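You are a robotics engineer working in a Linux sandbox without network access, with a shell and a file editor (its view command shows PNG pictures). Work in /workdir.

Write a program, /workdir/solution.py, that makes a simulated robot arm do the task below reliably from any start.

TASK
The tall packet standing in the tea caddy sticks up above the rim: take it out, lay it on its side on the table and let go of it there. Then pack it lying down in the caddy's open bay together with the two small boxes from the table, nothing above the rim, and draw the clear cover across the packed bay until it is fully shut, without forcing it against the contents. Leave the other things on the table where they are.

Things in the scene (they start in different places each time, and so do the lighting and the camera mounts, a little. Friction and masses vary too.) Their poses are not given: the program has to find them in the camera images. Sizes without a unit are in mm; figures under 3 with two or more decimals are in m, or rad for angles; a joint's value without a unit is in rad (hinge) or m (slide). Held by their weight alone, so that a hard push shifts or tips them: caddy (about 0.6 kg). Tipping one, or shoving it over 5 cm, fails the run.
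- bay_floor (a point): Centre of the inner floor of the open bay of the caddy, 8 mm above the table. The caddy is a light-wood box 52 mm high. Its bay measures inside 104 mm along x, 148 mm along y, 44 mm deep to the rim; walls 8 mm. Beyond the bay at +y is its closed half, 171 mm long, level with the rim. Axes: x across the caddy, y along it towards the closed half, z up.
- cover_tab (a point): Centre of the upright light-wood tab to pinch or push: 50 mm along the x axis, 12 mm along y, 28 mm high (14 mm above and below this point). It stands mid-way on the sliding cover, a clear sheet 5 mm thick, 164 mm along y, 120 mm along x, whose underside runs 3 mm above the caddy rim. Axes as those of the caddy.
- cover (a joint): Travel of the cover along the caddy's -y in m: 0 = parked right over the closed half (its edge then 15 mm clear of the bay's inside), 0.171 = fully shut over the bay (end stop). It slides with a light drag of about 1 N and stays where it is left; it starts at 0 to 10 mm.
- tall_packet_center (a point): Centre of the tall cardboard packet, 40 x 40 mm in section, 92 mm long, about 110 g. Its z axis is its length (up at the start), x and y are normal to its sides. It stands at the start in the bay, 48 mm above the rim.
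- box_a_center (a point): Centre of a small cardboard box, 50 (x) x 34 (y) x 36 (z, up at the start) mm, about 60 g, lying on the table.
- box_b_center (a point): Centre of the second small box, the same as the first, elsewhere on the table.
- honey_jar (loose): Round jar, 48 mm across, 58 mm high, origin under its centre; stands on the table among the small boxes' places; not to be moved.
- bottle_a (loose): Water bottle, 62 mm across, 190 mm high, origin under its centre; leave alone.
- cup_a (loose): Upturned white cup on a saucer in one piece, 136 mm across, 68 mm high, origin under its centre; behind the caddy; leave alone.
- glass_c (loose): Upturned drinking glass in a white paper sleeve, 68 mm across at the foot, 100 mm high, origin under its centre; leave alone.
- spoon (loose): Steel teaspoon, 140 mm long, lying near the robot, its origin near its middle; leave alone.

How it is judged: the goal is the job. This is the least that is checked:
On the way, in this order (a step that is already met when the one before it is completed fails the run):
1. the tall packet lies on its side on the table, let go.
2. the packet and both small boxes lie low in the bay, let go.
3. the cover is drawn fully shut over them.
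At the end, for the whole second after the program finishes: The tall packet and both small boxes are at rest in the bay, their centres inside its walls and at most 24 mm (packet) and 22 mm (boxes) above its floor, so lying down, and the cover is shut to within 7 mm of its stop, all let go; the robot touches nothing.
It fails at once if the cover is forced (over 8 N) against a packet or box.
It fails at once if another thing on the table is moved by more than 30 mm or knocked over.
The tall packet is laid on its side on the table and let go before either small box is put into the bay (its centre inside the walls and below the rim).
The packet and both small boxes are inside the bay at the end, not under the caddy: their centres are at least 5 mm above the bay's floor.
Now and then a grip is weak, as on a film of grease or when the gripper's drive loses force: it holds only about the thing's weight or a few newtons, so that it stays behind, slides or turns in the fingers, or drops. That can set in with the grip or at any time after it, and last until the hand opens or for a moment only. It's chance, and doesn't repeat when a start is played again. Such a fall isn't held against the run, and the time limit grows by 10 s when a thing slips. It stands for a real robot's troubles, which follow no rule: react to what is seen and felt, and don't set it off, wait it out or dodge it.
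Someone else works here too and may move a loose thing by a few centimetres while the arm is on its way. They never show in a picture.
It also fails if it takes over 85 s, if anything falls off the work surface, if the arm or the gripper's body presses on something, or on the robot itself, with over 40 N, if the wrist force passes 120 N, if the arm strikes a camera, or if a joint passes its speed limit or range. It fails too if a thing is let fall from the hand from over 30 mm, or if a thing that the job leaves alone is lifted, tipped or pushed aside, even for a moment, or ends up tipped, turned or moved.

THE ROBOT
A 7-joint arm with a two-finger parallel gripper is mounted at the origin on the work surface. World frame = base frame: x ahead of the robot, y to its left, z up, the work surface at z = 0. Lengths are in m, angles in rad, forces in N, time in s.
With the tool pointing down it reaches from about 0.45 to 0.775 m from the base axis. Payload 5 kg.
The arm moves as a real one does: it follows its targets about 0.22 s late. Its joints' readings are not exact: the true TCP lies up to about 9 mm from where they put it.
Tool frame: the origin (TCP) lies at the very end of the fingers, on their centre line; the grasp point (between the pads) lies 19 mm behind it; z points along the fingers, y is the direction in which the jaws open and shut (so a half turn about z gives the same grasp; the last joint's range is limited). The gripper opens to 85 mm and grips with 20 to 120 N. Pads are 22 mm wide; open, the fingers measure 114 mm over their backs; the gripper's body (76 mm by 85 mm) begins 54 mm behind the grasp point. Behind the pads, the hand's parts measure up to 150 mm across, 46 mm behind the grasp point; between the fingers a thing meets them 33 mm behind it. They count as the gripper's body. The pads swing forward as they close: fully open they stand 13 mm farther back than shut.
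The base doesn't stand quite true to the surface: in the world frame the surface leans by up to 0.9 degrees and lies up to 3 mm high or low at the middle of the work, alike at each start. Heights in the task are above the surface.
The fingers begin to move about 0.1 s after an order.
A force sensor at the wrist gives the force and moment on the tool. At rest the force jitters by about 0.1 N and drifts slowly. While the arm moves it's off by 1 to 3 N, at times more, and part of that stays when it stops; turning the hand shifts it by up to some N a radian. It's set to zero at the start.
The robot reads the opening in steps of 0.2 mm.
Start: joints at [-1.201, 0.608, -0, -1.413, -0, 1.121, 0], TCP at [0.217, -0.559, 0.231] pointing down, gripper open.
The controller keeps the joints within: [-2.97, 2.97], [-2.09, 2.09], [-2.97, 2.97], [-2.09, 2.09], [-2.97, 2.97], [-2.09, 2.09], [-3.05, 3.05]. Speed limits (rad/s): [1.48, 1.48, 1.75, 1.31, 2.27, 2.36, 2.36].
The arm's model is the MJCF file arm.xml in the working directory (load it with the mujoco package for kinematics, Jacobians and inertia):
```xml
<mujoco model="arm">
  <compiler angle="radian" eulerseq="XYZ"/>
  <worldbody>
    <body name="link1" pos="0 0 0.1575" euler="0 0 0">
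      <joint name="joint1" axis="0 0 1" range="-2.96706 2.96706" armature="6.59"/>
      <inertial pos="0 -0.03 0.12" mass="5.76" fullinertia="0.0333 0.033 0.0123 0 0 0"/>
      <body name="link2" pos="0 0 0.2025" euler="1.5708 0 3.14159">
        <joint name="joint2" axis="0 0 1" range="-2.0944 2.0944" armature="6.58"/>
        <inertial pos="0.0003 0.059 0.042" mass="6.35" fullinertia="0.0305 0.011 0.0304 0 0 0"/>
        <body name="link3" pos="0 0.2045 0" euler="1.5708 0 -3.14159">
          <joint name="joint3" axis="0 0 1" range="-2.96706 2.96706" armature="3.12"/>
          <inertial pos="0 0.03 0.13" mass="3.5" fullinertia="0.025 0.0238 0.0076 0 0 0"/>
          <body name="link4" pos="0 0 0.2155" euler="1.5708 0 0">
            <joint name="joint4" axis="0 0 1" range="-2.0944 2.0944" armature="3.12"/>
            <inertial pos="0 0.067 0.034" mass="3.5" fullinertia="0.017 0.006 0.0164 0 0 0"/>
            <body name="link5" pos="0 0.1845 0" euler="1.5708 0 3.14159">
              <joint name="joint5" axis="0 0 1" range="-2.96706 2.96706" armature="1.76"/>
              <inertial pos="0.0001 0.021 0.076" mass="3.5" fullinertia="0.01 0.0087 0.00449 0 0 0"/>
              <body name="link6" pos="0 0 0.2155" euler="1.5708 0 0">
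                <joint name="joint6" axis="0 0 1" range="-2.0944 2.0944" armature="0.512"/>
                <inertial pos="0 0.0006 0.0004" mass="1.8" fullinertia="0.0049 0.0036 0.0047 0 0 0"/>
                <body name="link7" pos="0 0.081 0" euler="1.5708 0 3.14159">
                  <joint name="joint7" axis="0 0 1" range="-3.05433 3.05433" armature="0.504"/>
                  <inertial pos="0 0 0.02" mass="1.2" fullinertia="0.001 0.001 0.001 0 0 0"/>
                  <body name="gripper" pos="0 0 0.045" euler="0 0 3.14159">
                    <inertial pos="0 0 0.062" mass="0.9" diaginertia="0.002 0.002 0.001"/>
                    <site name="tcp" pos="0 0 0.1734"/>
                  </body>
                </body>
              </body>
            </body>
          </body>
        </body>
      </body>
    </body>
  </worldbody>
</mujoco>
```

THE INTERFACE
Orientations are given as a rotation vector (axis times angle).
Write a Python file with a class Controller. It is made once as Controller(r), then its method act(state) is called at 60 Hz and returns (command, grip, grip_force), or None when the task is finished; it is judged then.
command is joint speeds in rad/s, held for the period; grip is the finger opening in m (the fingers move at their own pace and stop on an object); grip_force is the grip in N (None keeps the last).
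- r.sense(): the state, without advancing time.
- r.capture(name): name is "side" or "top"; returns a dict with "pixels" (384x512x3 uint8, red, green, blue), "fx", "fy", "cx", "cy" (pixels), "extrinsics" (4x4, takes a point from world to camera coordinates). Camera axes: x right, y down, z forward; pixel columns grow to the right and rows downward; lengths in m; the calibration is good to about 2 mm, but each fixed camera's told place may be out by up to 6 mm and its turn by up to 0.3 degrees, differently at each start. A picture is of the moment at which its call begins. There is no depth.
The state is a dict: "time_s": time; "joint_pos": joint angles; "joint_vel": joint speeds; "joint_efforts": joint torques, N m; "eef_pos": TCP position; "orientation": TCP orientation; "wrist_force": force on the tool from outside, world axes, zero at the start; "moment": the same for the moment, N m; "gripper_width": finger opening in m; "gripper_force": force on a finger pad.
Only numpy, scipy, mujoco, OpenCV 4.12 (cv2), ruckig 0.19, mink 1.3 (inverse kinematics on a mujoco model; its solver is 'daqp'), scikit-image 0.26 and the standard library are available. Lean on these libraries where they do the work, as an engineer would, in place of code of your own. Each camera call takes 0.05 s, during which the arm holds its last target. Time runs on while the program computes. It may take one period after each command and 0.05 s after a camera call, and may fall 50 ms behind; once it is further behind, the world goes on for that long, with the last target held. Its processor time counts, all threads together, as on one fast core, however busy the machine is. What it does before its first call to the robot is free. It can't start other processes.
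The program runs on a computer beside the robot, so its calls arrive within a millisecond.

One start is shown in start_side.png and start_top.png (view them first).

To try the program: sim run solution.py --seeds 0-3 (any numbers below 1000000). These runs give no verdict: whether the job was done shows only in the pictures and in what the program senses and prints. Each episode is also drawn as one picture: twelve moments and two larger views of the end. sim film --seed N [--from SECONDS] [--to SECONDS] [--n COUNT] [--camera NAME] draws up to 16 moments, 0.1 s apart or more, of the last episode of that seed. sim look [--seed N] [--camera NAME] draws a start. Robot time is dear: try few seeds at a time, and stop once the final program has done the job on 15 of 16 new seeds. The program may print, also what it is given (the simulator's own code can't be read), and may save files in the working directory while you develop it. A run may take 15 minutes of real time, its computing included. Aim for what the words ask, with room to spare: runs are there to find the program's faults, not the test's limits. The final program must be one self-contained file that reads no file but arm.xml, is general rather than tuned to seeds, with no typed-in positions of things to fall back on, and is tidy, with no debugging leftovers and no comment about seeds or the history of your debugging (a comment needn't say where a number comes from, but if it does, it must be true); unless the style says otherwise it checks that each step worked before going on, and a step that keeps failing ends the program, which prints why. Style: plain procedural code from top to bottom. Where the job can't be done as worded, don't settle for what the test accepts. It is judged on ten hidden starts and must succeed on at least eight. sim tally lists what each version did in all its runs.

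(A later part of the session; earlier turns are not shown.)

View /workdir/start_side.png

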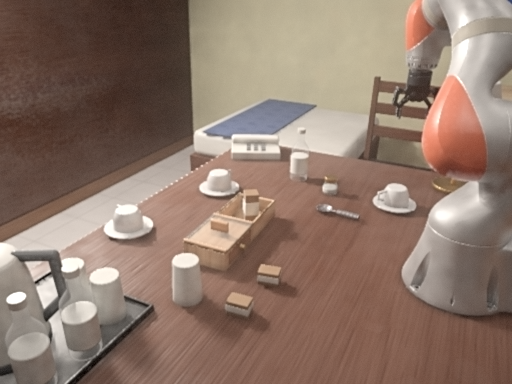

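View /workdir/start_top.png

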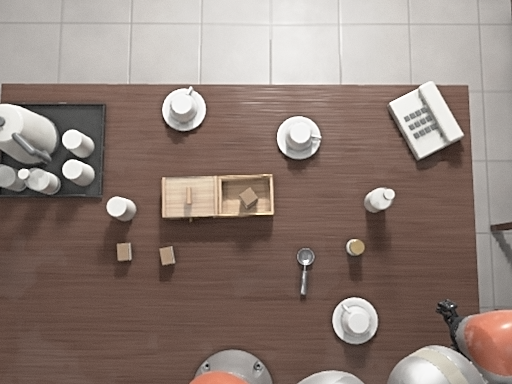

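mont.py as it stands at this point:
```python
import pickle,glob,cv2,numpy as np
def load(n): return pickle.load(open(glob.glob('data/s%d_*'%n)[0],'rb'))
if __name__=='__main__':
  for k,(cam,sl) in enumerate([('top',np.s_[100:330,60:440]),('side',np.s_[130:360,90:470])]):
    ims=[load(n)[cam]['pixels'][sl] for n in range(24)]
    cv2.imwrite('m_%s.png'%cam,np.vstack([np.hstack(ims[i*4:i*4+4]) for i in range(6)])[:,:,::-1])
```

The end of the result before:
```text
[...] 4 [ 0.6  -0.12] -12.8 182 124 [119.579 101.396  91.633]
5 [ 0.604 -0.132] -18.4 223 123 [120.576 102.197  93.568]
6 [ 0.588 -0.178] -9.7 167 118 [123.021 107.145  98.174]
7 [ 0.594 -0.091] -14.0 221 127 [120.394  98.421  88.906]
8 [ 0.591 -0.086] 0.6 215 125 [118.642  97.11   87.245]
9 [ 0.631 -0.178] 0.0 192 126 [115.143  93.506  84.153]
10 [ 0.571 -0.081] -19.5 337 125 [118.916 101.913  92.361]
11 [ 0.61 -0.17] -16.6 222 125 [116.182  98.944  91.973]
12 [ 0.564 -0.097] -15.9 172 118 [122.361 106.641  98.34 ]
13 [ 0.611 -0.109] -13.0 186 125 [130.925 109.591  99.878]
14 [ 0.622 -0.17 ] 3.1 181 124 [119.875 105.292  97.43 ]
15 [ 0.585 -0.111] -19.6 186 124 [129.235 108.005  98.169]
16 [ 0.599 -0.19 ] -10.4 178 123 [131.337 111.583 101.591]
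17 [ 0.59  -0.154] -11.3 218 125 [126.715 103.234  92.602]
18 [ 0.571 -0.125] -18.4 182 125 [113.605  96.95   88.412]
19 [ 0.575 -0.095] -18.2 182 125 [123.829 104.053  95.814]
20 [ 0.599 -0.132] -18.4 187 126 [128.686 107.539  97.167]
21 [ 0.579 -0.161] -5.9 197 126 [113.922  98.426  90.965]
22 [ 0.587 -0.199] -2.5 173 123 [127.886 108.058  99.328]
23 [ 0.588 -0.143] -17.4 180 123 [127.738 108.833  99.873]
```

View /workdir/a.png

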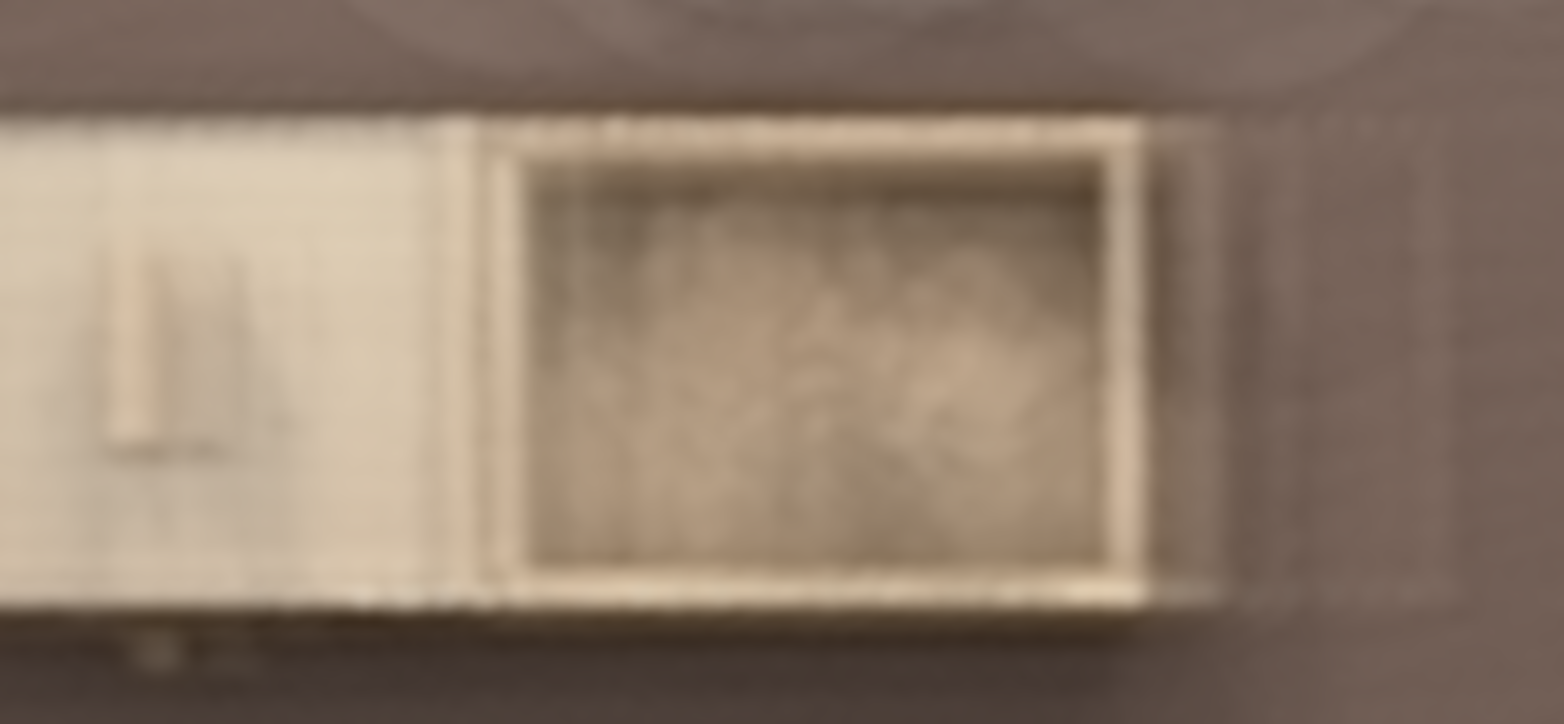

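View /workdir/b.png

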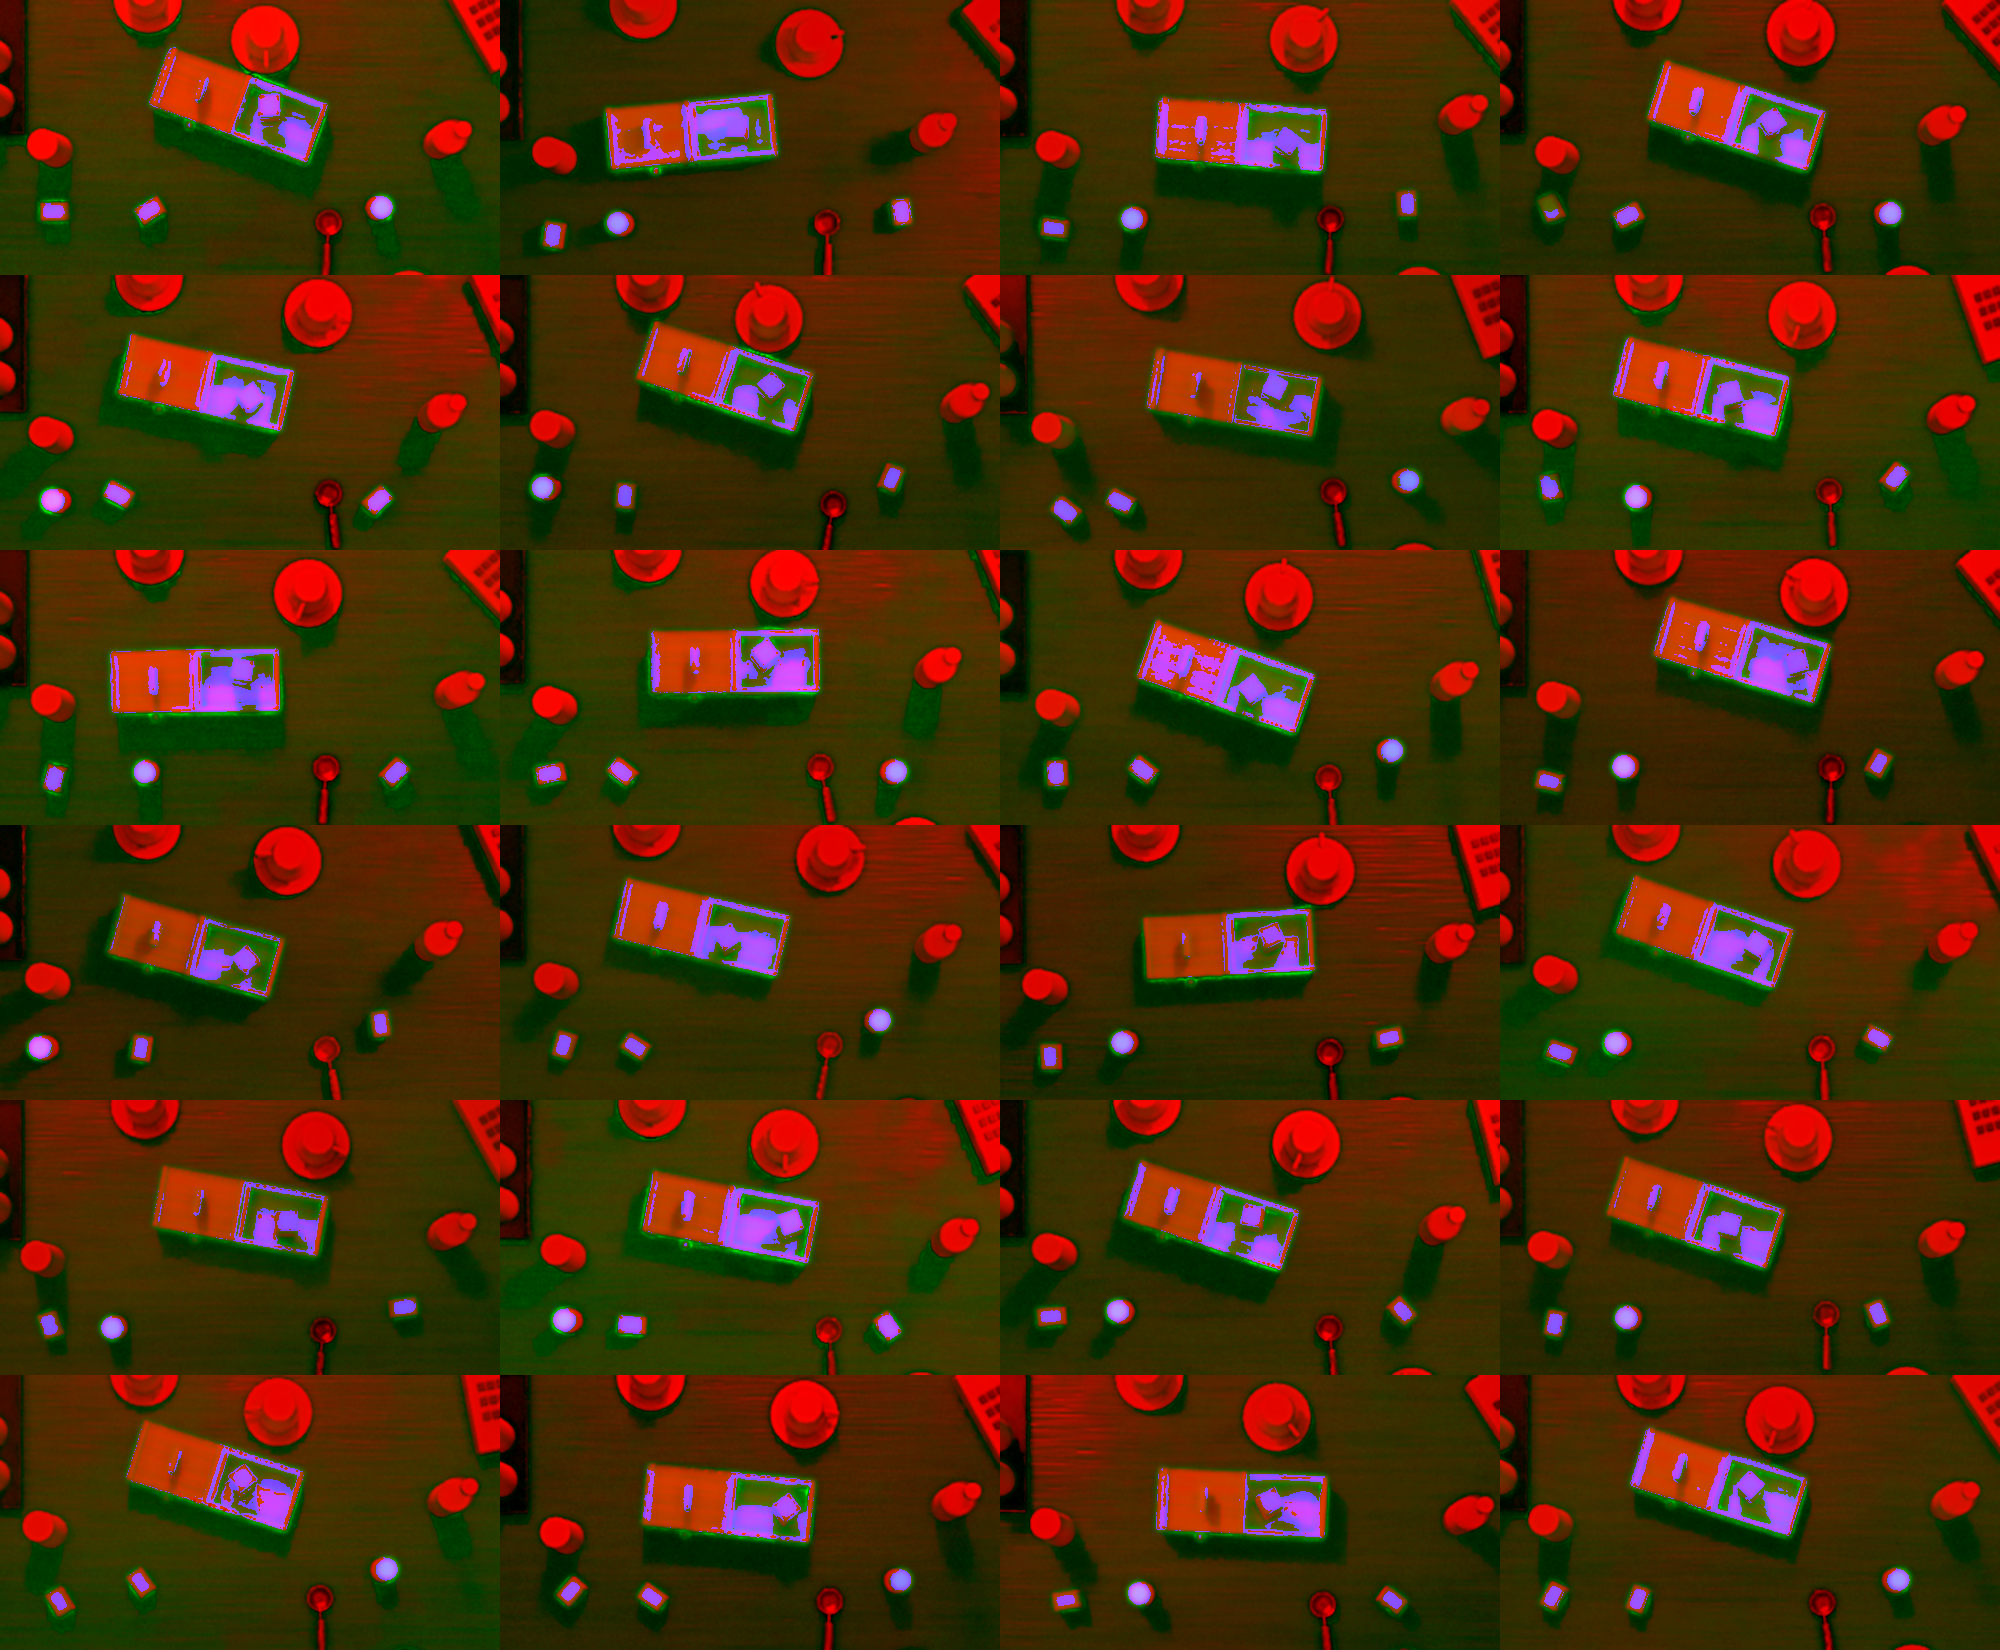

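```bash
cd /workdir; cat > part_vision.py <<'E'
# ---------------------------------------------------------------- geometry

def turn(yaw):
    """Rotation matrix about the vertical."""
    return Rotation.from_rotvec(yaw * UP).as_matrix()


def heading(vector):
    return np.arctan2(vector[1], vector[0])


def pose(position, rotation):
    result = np.eye(4)
    result[:3, :3], result[:3, 3] = rotation, position
    return result


def shifted(frame, shift):
    return pose(frame[:3, 3] + shift, frame[:3, :3])


def to_world(frame, points):
    return np.asarray(points) @ frame[:3, :3].T + frame[:3, 3]


def to_local(frame, points):
    return (np.asarray(points) - frame[:3, 3]) @ frame[:3, :3]


def grid(*axes):
    """All combinations of the values given for each axis, one to a row."""
    return np.stack(np.meshgrid(*axes, indexing="ij"), -1).reshape(-1, len(axes))


def span(reach, step):
    count = int(round(reach / step))
    return step * np.arange(-count, count + 1)


def caddy_blocks(caddy, travel=0.0):
    """The caddy as solid blocks (pose, size): three walls, closed half, tab."""
    parts = [((side * 0.056, 0, RIM / 2), (0.008, 0.164, RIM)) for side in (-1, 1)]
    parts += [((0, -0.078, RIM / 2), (0.120, 0.008, RIM)),
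              ((0, 0.1635, RIM / 2), (0.120, 0.179, RIM)),
              ((0, TAB_PARKED - travel, TAB_HEIGHT), TAB)]
    return [(caddy @ pose(centre, np.eye(3)), np.array(size)) for centre, size in parts]


# ---------------------------------------------------------------- shapes to fit

def make_shape(edges, patches=(), signed=False):
    """Sample points of a model.

    edges: (start, end, normal of one face, normal of the other face).
    patches: (point, face normal, is it on the white label).
    signed: the picture is brighter on the left of each edge, seen from above.
    """
    points, tangents, faces, lengths = [], [], [], []
    for start, end, *normals in edges:
        start, along = np.array(start), np.subtract(end, start)
        length = np.linalg.norm(along)
        pieces = max(1, round(length / 0.025))
        for piece in range(pieces):
            points.append(start + np.outer(piece + np.linspace(0.14, 0.86, 4), along / pieces))
            tangents.append(along / length)
            faces.append(normals)
            lengths.append(length / pieces)
    return Record(points=np.array(points), tangents=np.array(tangents), faces=np.array(faces),
                  lengths=np.array(lengths), signed=signed,
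                  spots=np.array([p[0] for p in patches]).reshape(-1, 3),
                  spot_faces=np.array([p[1] for p in patches]).reshape(-1, 3),
                  white=np.array([p[2] for p in patches], bool))


def outline(corners):
    return [(a, b, UP, UP) for a, b in zip(corners, corners[1:] + corners[:1])]


def cuboid_shape(size, label=None):
    """A cuboid's edges; label gives the z range of the white band round a carton."""
    half, axes = np.array(size) / 2, np.eye(3)
    edges, patches = [], []
    for i in range(3):
        j, k = (i + 1) % 3, (i + 2) % 3
        for sj, sk in grid((-1, 1), (-1, 1)):
            middle = sj * half * axes[j] + sk * half * axes[k]
            edges.append((middle - half * axes[i], middle + half * axes[i], sj * axes[j], sk * axes[k]))
        for side in (-1, 1) if label else ():
            normal = side * axes[i]
            for a, b in grid(span(half[j] - 0.006, 0.008), span(half[k] - 0.006, 0.008)):
                spot = half * normal + a * axes[j] + b * axes[k]
                if np.abs(spot[2] - np.array(label)).min() > 0.003:
                    patches.append((spot, normal, label[0] < spot[2] < label[1]))
            for z in label if i < 2 else ():
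                middle, along = half * normal + z * UP, half * axes[1 - i]
                edges.append((middle - along, middle + along, normal, normal))
    return make_shape(edges, patches)


def rim_shape():
    outer = [(0.06, -0.082), (0.06, 0.253), (-0.06, 0.253), (-0.06, -0.082)]
    inner = [(-0.052, -0.074), (-0.052, 0.074), (0.052, 0.074), (0.052, -0.074)]
    return make_shape([edge for loop in (outer, inner)
                       for edge in outline([(x, y, RIM) for x, y in loop])], signed=True)


# ---------------------------------------------------------------- pictures

def make_view(shot, shift=0.0):
    """A picture with its camera (moved by shift) and the colour and gradient maps used for fitting."""
    frame = shifted(np.linalg.inv(shot["extrinsics"]), shift)
    log = np.log(cv2.GaussianBlur(shot["pixels"].astype(np.float32), (0, 0), 0.6) + 12)
    colour = cv2.transform(log, np.array([[0.3, 0.5, 0.2], [1, -1, 0], [0, 1, -1]]))
    slopes = [cv2.Sobel(colour, -1, dx, 1 - dx, scale=1 / 8) for dx in (1, 0)]
    return Record(frame=frame, focal=np.array([shot["fx"], shot["fy"]]),
                  centre=np.array([shot["cx"], shot["cy"]]), colour=colour, slopes=slopes,
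                  depth=np.full(colour.shape[:2], 9, np.float32))


def project(view, points):
    """Pixel column, row and depth of world points."""
    local = to_local(view.frame, points)
    return np.concatenate([local[..., :2] / local[..., 2:] * view.focal + view.centre, local[..., 2:]], -1)


def sample(image, pixels, how=cv2.INTER_LINEAR):
    return cv2.remap(image, np.ascontiguousarray(pixels[..., :2], np.float32), None, how,
                     borderMode=cv2.BORDER_REPLICATE)


def with_blocks(view, blocks):
    """The view with these blocks (pose, size) hiding what lies behind them."""
    depth = view.depth.copy()
    for frame, size in blocks:
        corners = project(view, to_world(frame, CORNERS * size))[:, :2]
        low, high = np.clip([corners.min(0), corners.max(0) + 1], 0, depth.shape[::-1]).astype(int)
        rows, columns = np.mgrid[low[1]:high[1], low[0]:high[0]]
        rays = np.dstack([(np.dstack([columns, rows]) - view.centre) / view.focal, np.ones(rows.shape)])
        rays = rays @ view.frame[:3, :3].T @ frame[:3, :3]
        eye, half = to_local(frame, view.frame[:3, 3]), np.copysign(size / 2, rays)
        enter, leave = ((-half - eye) / rays).max(-1), ((half - eye) / rays).min(-1)
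        depth[rows, columns] = np.minimum(depth[rows, columns], np.where(enter < leave, enter, 9))
    return Record(**{**vars(view), "depth": depth})


def evidence(view, shape, frame, shifts):
    """How well the picture shows the shape at frame + each shift: (score, most it could be)."""
    rotation, origin = frame[:3, :3], frame[:3, 3]
    to_eye = (view.frame[:3, 3] - origin) @ rotation
    to_eye /= np.linalg.norm(to_eye)
    moves = (project(view, origin + shifts) - project(view, origin)).astype(np.float32)[:, None]

    def place(points):
        pixels = project(view, to_world(frame, points)).astype(np.float32) + moves
        return pixels, sample(view.depth, pixels, cv2.INTER_NEAREST) > pixels[..., 2] - 0.008

    facing = (shape.faces @ to_eye).max(1) > 0.05
    points, reach = shape.points[facing], (shape.tangents * shape.lengths[:, None])[facing]
    along = project(view, to_world(frame, points[:, 0] + reach)) - project(view, to_world(frame, points[:, 0]))
    length = np.hypot(along[:, 0], along[:, 1])
    pixels, seen = place(points.reshape(-1, 3))
    slope = 0
    for image, share in zip(view.slopes, (along[:, 1] / length, -along[:, 0] / length)):
        slope = slope + np.einsum("nepc,e->nec", sample(image, pixels).reshape(len(shifts), -1, 4, 3),
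                                  (share / 4).astype(np.float32))
    contrast = slope[..., 0] if shape.signed else np.sqrt(slope ** 2 @ np.float32([1, 4, 4]))
    weight = seen.reshape(len(shifts), -1, 4).all(-1) * length * (shape.faces[facing] @ to_eye).max(1).clip(0, 0.3) / 0.3
    score = ((contrast / (np.abs(contrast) + EDGE_CONTRAST) - EDGE_CHANCE) * weight).sum(1)
    most = weight.sum(1) * (1 - EDGE_CHANCE)

    slant = shape.spot_faces @ to_eye
    facing = slant > 0.3
    if facing.any():
        pixels, seen = place(shape.spots[facing])
        miss = sample(view.colour, pixels)[..., 1:] - np.where(shape.white[facing, None], LABEL_TINT, KRAFT_TINT)
        match = 2 / (1 + (miss ** 2).sum(-1) / TINT_SPREAD ** 2) - 1
        score = score + (match * seen) @ slant[facing] * TINT_WEIGHT
        most = most + seen @ slant[facing] * TINT_WEIGHT
    return np.array([score, most])


def search(views, shape, frames, shifts):
    """The best shift for each frame, as (score, pose), the best first."""
    found = []
    for frame in frames:
        scores = sum(evidence(view, shape, frame, shifts)[0] for view in views)
        found.append((scores.max(), shifted(frame, shifts[scores.argmax()])))
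    return sorted(found, key=lambda item: -item[0])


def refine(views, shape, frame, step=0.002, free=False):
    """Polish a pose on its support (or, if free, in all six degrees) by ever finer grids."""
    radius = np.linalg.norm(shape.points, axis=-1).mean()
    for size in step * np.array([1, 0.6, 0.3, 0.15]):
        shifts = grid(span(2 * size, size), span(2 * size, size), span(size * free, size))
        for axis in np.eye(3) if free else [UP]:
            spins = Rotation.from_rotvec(np.outer([-1, 0, 1], axis) * size / radius).as_matrix()
            score, frame = search(views, shape, [pose(frame[:3, 3], s @ frame[:3, :3]) for s in spins], shifts)[0]
    return score, frame


def quality(views, shape, frame):
    score, most = sum(evidence(view, shape, frame, np.zeros((1, 3))) for view in views)[:, 0]
    return score / max(most, 15)


def plan_view(view, image, height):
    """The image resampled onto the map's cells, as if everything in it lay at this height."""
    points = np.dstack([MAP_XY, np.full(MAP_XY.shape[:2], height)])
    return sample(image, project(view, points))


def blobs(mask):
    """The (x, y) of the map cells in each connected part of the mask, the largest first."""
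    count, labels = cv2.connectedComponents(mask.astype(np.uint8))
    return sorted((MAP_XY[labels == i] for i in range(1, count)), key=len, reverse=True)


def above_table(view, height):
    """Brightness, redness and yellowness over the map, less those of the table."""
    colour = plan_view(view, view.colour, height)
    return colour - np.median(colour[::3, ::3], (0, 1))


def find_caddy(top):
    """The caddy's pose: origin on the table under the bay's centre."""
    light, _, yellow = np.moveaxis(above_table(top, RIM), -1, 0)
    wood = cv2.morphologyEx(((light > 0.15) & (yellow > 0.025)).astype(np.uint8), cv2.MORPH_CLOSE, np.ones((3, 3)))
    centre, sides, angle = cv2.minAreaRect(blobs(wood)[0].astype(np.float32))
    yaw = np.radians(angle) + (np.pi / 2 if sides[0] > sides[1] else 0)
    guesses = [pose((*centre, 0), turn(yaw + flip + tweak)) @ pose((0, -0.0855, 0), np.eye(3))
               for flip in (0, np.pi) for tweak in span(0.06, 0.02)]
    _, caddy = search([top], RIM_SHAPE, guesses, grid(span(0.012, 0.003), span(0.012, 0.003), [0]))[0]
    return refine([top], RIM_SHAPE, caddy)[1]
E
cat > part_head.py <<'E'
import numpy as np, cv2
from types import SimpleNamespace as Record
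from scipy.spatial.transform import Rotation
UP=np.array([0,0,1.]); RIM=.052; FLOOR=.008; TAB=(.05,.012,.028); TAB_PARKED=.171; TAB_HEIGHT=.074
EDGE_CONTRAST=.08; EDGE_CHANCE=.25; LABEL_TINT=np.float32([.03,.04]); KRAFT_TINT=np.float32([.2,.2]); TINT_SPREAD=.09; TINT_WEIGHT=.6
E
cat > part_tail.py <<'E'
CORNERS=grid(*[(-.5,.5)]*3)
CELL=.003
MAP_XY=np.stack(np.meshgrid(np.arange(.25,.85,CELL),np.arange(-.56,.50,CELL),indexing='ij'),-1)
RIM_SHAPE=rim_shape()
E
cat part_head.py part_vision.py part_tail.py > vis.py
cat > v1.py <<'E'
from vis import *
from mont import load
import time,pickle
np.set_printoptions(precision=3,suppress=True,linewidth=200)
B=np.array([.05,.034,.036]);Pk=np.array([.04,.04,.092])
bs=cuboid_shape(B);ps=cuboid_shape(Pk,(-.025,.024));cs=cuboid_shape((.12,.335,.052))
def draw(im,view,frame,size,k,o):
    c=(project(view,to_world(frame,CORNERS*size))[:,:2]-o+.5)*k-.5
    for i in range(8):
        for j in range(i):
            if bin(i^j).count('1')==1: cv2.line(im,tuple((c[i]*16).astype(int)),tuple((c[j]*16).astype(int)),(0,255,0),1,cv2.LINE_AA,4)
def crop(shot,view,frame,size,r=24,k=4):
    o=project(view,frame[:3,3])[:2].astype(int)-r
    im=cv2.resize(shot['pixels'][o[1]:o[1]+2*r,o[0]:o[0]+2*r],None,fx=k,fy=k,interpolation=cv2.INTER_CUBIC)
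    im=(im*min(2.5,220/np.percentile(im,98))).clip(0,255).astype('u1');draw(im,view,frame,size,k,o);return im
if __name__=='__main__':
  out=[];res=[]
  for n in range(24):
    d=load(n);t0=time.process_time();top=make_view(d['top']);side=make_view(d['side'])
    cad=find_caddy(top);t1=time.process_time()
    body=cad@pose((0,.0855,.026),np.eye(3))
    sh=grid(span(.024,.002),[0],span(.02,.002))
    s,f=search([side],cs,[body],sh)[0];shift=body[:3,3]-f[:3,3]
    side=make_view(d['side'],shift)
    vs=[with_blocks(v,caddy_blocks(cad)) for v in(top,side)];t2=time.process_time()
    sh=grid(span(.033,.003),span(.054,.003),[0])@cad[:3,:3].T
    r=search(vs,ps,[pose(cad[:3,3]+UP*.054,turn(y)) for y in np.arange(0,np.pi/2,np.pi/20)],sh)
    s,pk=refine(vs,ps,r[0][1]);t3=time.process_time()
    _,pk2=refine(vs[:1],ps,pk)
    print(n,cad[:2,3],round(np.degrees(heading(cad[:,0])),1),'%.2f'%quality([top],RIM_SHAPE,cad),shift*1e3,'pk %.1f %.2f %.2f'%(s,quality(vs[:1],ps,pk),quality(vs[1:],ps,pk)),to_local(cad,pk[:3,3])[:2]*1e3,(pk2-pk)[:2,3]*1e3,np.array([t1-t0,t2-t1,t3-t2]))
    out.append(np.hstack([crop(d['top'],top,pk,Pk),crop(d['side'],side,pk,Pk)]));res.append((cad,shift,pk))
  pickle.dump(res,open('res.pkl','wb'))
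  cv2.imwrite('a.png',np.vstack([np.hstack(out[i:i+4]) for i in range(0,24,4)])[:,:,::-1])
E
python v1.py
```

View /workdir/a.png

```text
0 [ 0.597 -0.15 ] -20.1 0.27 [-14.   0.  20.] pk 52.1 0.25 0.28 [15.819 43.013] [-0.6 -2.3] [0.08  0.019 0.252]
1 [ 0.595 -0.017] 5.3 0.67 [ 2.  0. -6.] pk 63.2 0.33 0.27 [-6. -6.] [ 0. -2.] [0.046 0.019 0.247]
2 [ 0.576 -0.116] -4.4 0.55 [-4.  0.  0.] pk 69.3 0.32 0.36 [-15.276  -9.322] [0.3 0.6] [0.043 0.02  0.25 ]
3 [ 0.594 -0.103] -17.8 0.63 [-2.  0.  4.] pk 78.0 0.40 0.35 [ 5.235 11.439] [0.6 1.2] [0.045 0.019 0.225]
4 [ 0.607 -0.086] -12.8 0.24 [-24.   0.  20.] pk 38.8 0.10 0.26 [-8.691 -4.365] [-5.2 -3.7] [0.037 0.015 0.229]
5 [ 0.621 -0.08 ] -18.3 0.67 [-8.  0.  8.] pk 90.2 0.42 0.37 [  6.129 -10.482] [0.  0.6] [0.036 0.016 0.226]
6 [ 0.601 -0.1  ] -9.7 0.56 [-2.  0. -4.] pk 76.1 0.31 0.36 [16.722  5.172] [ 2.9 -2. ] [0.035 0.015 0.223]
7 [ 0.599 -0.069] -13.9 0.28 [-24.   0.  18.] pk 37.7 0.15 0.22 [-8.736 34.932] [3.2 8.2] [0.037 0.017 0.224]
8 [ 0.591 -0.025] 0.7 0.56 [ 2.  0. -2.] pk 90.7 0.39 0.38 [11.09  -9.788] [2.3 0.6] [0.036 0.016 0.215]
9 [ 0.63  -0.126] 0.8 0.32 [-6.  0. 20.] pk 69.3 0.37 0.36 [ 5.412 42.908] [4.6 4. ] [0.036 0.016 0.216]
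10 [ 0.57  -0.081] -19.2 0.66 [-18.   0.   0.] pk 72.1 0.42 0.33 [-13.133  23.606] [2.3 2.9] [0.036 0.016 0.219]
11 [ 0.627 -0.115] -16.5 0.63 [-2.  0.  6.] pk 53.4 0.31 0.25 [ -0.596 -21.803] [ 2.  -4.9] [0.036 0.017 0.225]
12 [ 0.586 -0.024] -15.5 0.57 [-6.  0.  2.] pk 71.7 0.44 0.28 [ -4.401 -19.313] [0.6 0.3] [0.036 0.017 0.248]
13 [ 0.627 -0.036] -13.2 0.62 [6. 0. 0.] pk 53.0 0.29 0.28 [-15.155  26.347] [2.6 1.4] [0.036 0.017 0.219]
14 [ 0.617 -0.092] 3.0 0.67 [-4.  0. -2.] pk 70.5 0.36 0.35 [5.043 1.949] [ 1.7 -0.3] [0.035 0.015 0.221]
15 [ 0.6   -0.065] -19.2 0.27 [-20.   0.  16.] pk 63.3 0.22 0.32 [ -0.36  -22.397] [-1.7 -3.4] [0.038 0.016 0.219]
16 [ 0.613 -0.114] -10.5 0.62 [ -2.   0. -10.] pk 73.1 0.29 0.41 [-9.295 -9.055] [ 0.  -0.9] [0.037 0.016 0.219]
17 [ 0.587 -0.165] -11.0 0.25 [-2.  0. -6.] pk 54.2 0.42 0.21 [ 6.267 40.626] [-0.3 -3.4] [0.037 0.016 0.225]
18 [ 0.595 -0.052] -18.1 0.62 [-2.  0.  6.] pk 73.1 0.45 0.24 [17.089  0.86 ] [ 0.8 -0.3] [0.038 0.016 0.218]
19 [ 0.599 -0.022] -18.4 0.65 [ 2.  0. -8.] pk 70.3 0.33 0.34 [-6.442 14.277] [-0.6 -3.7] [0.035 0.016 0.216]
20 [ 0.612 -0.098] -17.9 0.24 [-14.   0.  20.] pk 45.3 0.08 0.29 [27.484 10.102] [-1.1 -0.3] [0.038 0.016 0.219]
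21 [ 0.586 -0.091] -6.1 0.66 [-10.   0.   2.] pk 91.6 0.43 0.38 [ -2.056 -31.308] [0.9 0.9] [0.035 0.016 0.221]
22 [ 0.591 -0.117] -2.8 0.63 [0. 0. 0.] pk 61.1 0.35 0.33 [-2.067 31.3  ] [ 0.6 -0.6] [0.037 0.016 0.227]
23 [ 0.611 -0.068] -17.4 0.64 [0. 0. 2.] pk 80.2 0.43 0.34 [ 6.69  22.687] [ 0. -2.] [0.036 0.016 0.225]
```

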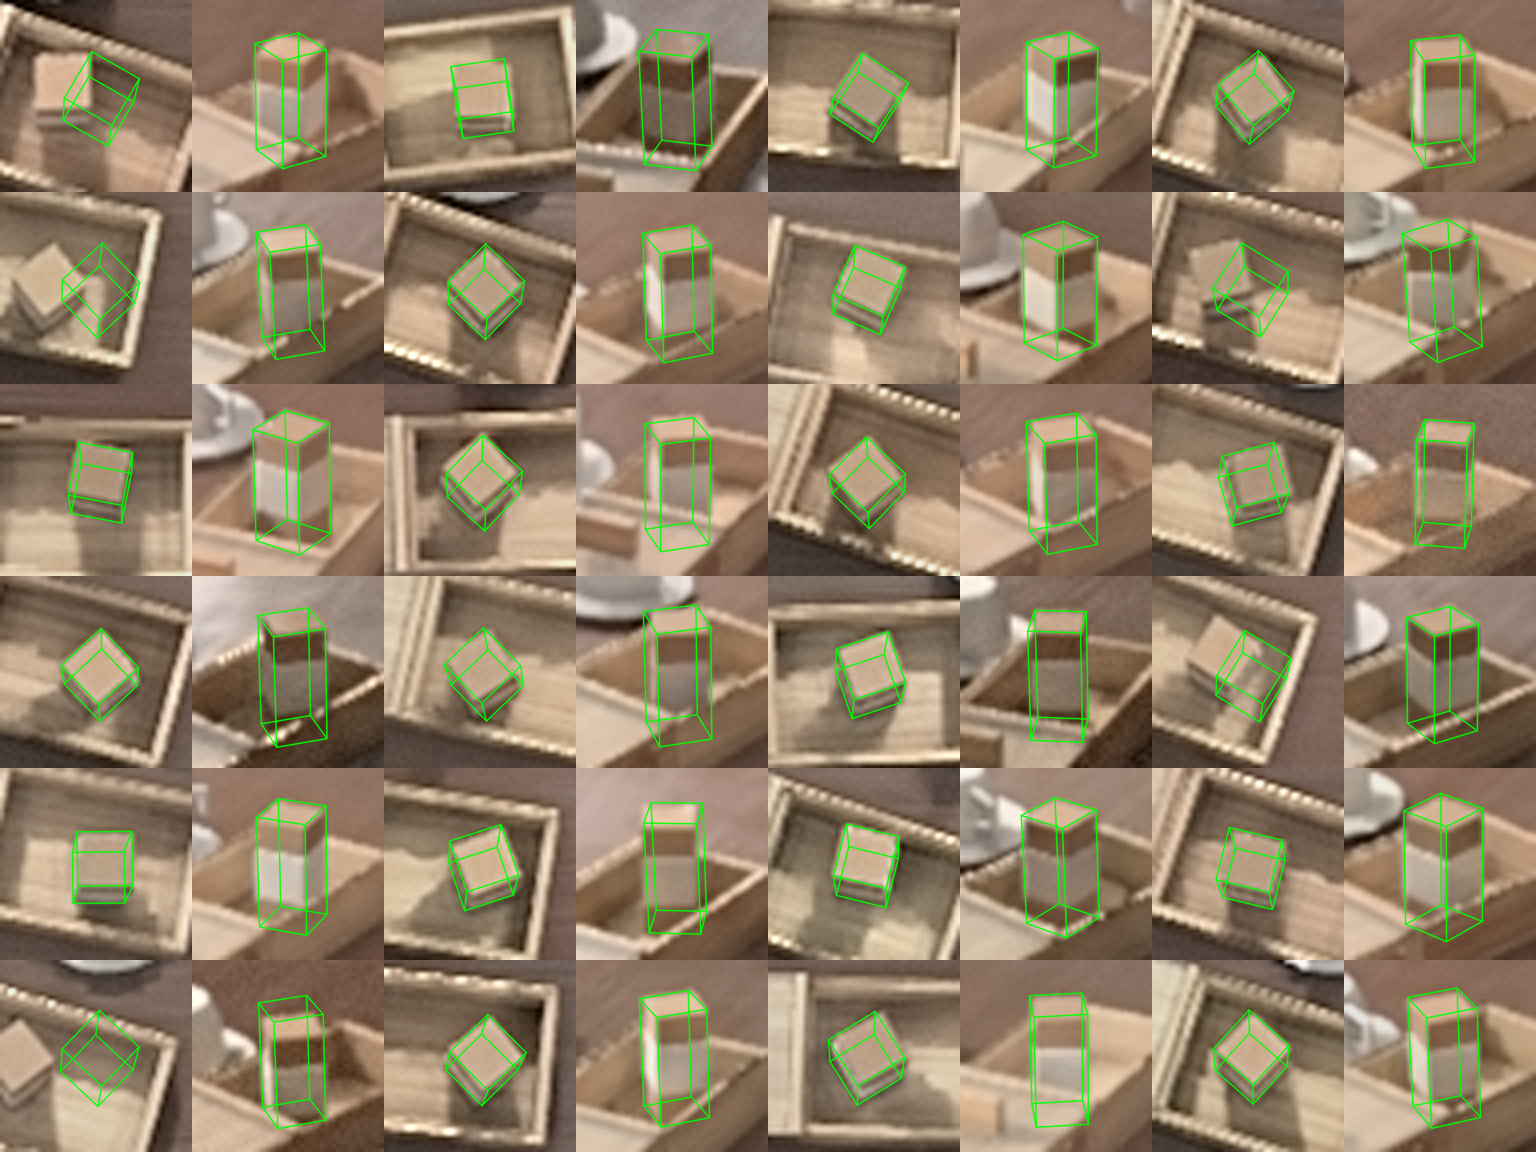

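```bash
cd /workdir; cat > v2.py <<'E'
from v1 import *
res=pickle.load(open('res.pkl','rb'));prof=[];profb=[];ims=[]
for n in range(24):
    d=load(n);cad,shift,pk=res[n];top=make_view(d['top']);side=make_view(d['side'],shift)
    if quality([top],RIM_SHAPE,cad)<.5: continue
    col=lambda v,f,P: np.median(sample(v.colour,project(v,to_world(f,P))[None])[0],0)
    e=to_local(pk,side.frame[:3,3]);i=np.abs(e[:2]).argmax();nrm=np.eye(3)[i]*np.sign(e[i])
    print(n,'table',np.median(plan_view(top,top.colour,0),(0,1)),'cover',col(top,cad,grid(span(.04,.01),[.12,.22],[.055])),'kraft',col(top,pk,grid(span(.01,.01),span(.01,.01),[.046])),'side kraft',col(side,pk,nrm*.02+grid([0],[0],[.032,.036]))[1:],'lab',col(side,pk,nrm*.02+grid([0],[0],[.005,.015]))[1:])
    ims.append(sample(d['top']['pixels'].astype('f4'),project(top,to_world(cad,grid(-span(.08,.0005),.085-span(.19,.0005),[.052])).reshape(321,-1,3)),cv2.INTER_CUBIC))
    prof.append([col(side,pk,nrm*.02+grid([0],[0],[z]))[1:].sum() for z in np.arange(.046,-.02,-.002)])
print(np.c_[np.arange(46,-20,-2),np.mean(prof,0)].T)
A=np.mean(ims,0);print(np.c_[80-np.arange(0,321,2)/2,A[::2,450:650,1].mean(1)][np.r_[12:36,126:148]].T.round())
print(np.c_[275-np.arange(0,761,2)/2,A[80:240,::2,1].mean(0)][np.r_[12:36,176:208,342:364]].T.round())
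cv2.imwrite('a.png',cv2.resize(A,None,fx=2,fy=2)[:,:,::-1].clip(0,255).astype('u1'))
E
python v2.py
```

View /workdir/a.png

```text
1 table [4.787 0.129 0.078] cover [5.439 0.056 0.129] kraft [5.286 0.158 0.177] side kraft [0.302 0.287] lab [0.139 0.154]
2 table [4.677 0.165 0.09 ] cover [5.385 0.068 0.134] kraft [5.108 0.136 0.163] side kraft [0.283 0.297] lab [0.11  0.121]
3 table [4.649 0.162 0.082] cover [5.423 0.062 0.127] kraft [5.176 0.146 0.168] side kraft [0.306 0.309] lab [0.13  0.142]
5 table [4.658 0.158 0.083] cover [5.367 0.082 0.124] kraft [5.081 0.143 0.167] side kraft [0.257 0.233] lab [0.121 0.105]
6 table [4.712 0.136 0.085] cover [5.338 0.092 0.111] kraft [5.115 0.128 0.179] side kraft [0.271 0.313] lab [0.135 0.165]
8 table [4.606 0.201 0.107] cover [5.37  0.089 0.128] kraft [5.143 0.154 0.171] side kraft [0.204 0.185] lab [0.073 0.07 ]
10 table [4.653 0.143 0.09 ] cover [5.38  0.093 0.141] kraft [5.222 0.158 0.178] side kraft [0.262 0.228] lab [0.128 0.128]
11 table [4.634 0.155 0.07 ] cover [5.343 0.105 0.132] kraft [5.126 0.151 0.157] side kraft [0.207 0.184] lab [0.142 0.15 ]
12 table [4.701 0.133 0.078] cover [5.268 0.096 0.116] kraft [5.195 0.154 0.161] side kraft [0.285 0.295] lab [0.096 0.124]
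13 table [4.735 0.17  0.088] cover [5.388 0.066 0.128] kraft [5.219 0.144 0.161] side kraft [0.283 0.278] lab [0.123 0.105]
14 table [4.681 0.127 0.075] cover [5.267 0.089 0.116] kraft [5.203 0.138 0.151] side kraft [0.285 0.292] lab [0.123 0.144]
16 table [4.751 0.159 0.088] cover [5.391 0.072 0.115] kraft [5.141 0.129 0.162] side kraft [0.187 0.217] lab [0.054 0.07 ]
18 table [4.615 0.151 0.087] cover [5.188 0.072 0.128] kraft [5.149 0.138 0.163] side kraft [0.276 0.297] lab [0.126 0.128]
19 table [4.68  0.168 0.078] cover [5.343 0.099 0.119] kraft [5.146 0.138 0.173] side kraft [0.203 0.228] lab [0.073 0.093]
21 table [4.611 0.139 0.072] cover [5.302 0.093 0.119] kraft [5.2   0.139 0.157] side kraft [0.242 0.264] lab [0.094 0.103]
22 table [4.729 0.162 0.079] cover [5.414 0.066 0.11 ] kraft [5.223 0.148 0.157] side kraft [0.208 0.215] lab [0.076 0.073]
23 table [4.732 0.155 0.084] cover [5.411 0.047 0.126] kraft [5.276 0.147 0.169] side kraft [0.269 0.276] lab [0.108 0.138]
[[ 46.     44.     42.     40.     38.     36.     34.     32.     30.     28.     26.     24.     22.     20.     18.     16.     14.     12.     10.      8.      6.      4.      2.      0.
   -2.     -4.     -6.     -8.    -10.    -12.    -14.    -16.    -18.   ]
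 [  0.348   0.383   0.432   0.481   0.511   0.522   0.516   0.505   0.493   0.479   0.456   0.417   0.364   0.31    0.266   0.243   0.231   0.226   0.223   0.221   0.219   0.219   0.22    0.222
    0.225   0.227   0.231   0.235   0.241   0.248   0.255   0.267   0.282]]
[[ 68.  67.  66.  65.  64.  63.  62.  61.  60.  59.  58.  57.  56.  55.  54.  53.  52.  51.  50.  49.  48.  47.  46.  45. -46. -47. -48. -49. -50. -51. -52. -53. -54. -55. -56. -57. -58. -59. -60.
  -61. -62. -63. -64. -65. -66. -67.]
 [ 89.  86.  81.  77.  78.  89. 109. 132. 150. 162. 169. 171. 170. 164. 156. 148. 139. 128. 117. 108. 102.  98.  94.  90. 130. 127. 125. 126. 131. 139. 147. 156. 165. 175. 181. 181. 173. 160. 141.
  118.  95.  78.  68.  64.  60.  54.]]
[[263. 262. 261. 260. 259. 258. 257. 256. 255. 254. 253. 252. 251. 250. 249. 248. 247. 246. 245. 244. 243. 242. 241. 240.  99.  98.  97.  96.  95.  94.  93.  92.  91.  90.  89.  88.  87.  86.  85.
   84.  83.  82.  81.  80.  79.  78.  77.  76.  75.  74.  73.  72.  71.  70.  69.  68. -67. -68. -69. -70. -71. -72. -73. -74. -75. -76. -77. -78. -79. -80. -81. -82. -83. -84. -85. -86. -87. -88.]
 [ 89.  87.  85.  83.  79.  75.  73.  76.  87. 103. 124. 145. 163. 177. 187. 191. 192. 189. 186. 181. 177. 174. 172. 172. 186. 182. 178. 176. 176. 178. 183. 188. 193. 195. 194. 190. 183. 174. 163.
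  155. 153. 157. 165. 175. 184. 189. 189. 181. 168. 150. 132. 114. 101.  93.  91.  92. 118. 113. 109. 110. 118. 135. 157. 179. 196. 209. 217. 219. 213. 197. 174. 146. 116.  90.  70.  60.  58.  61.]]
```

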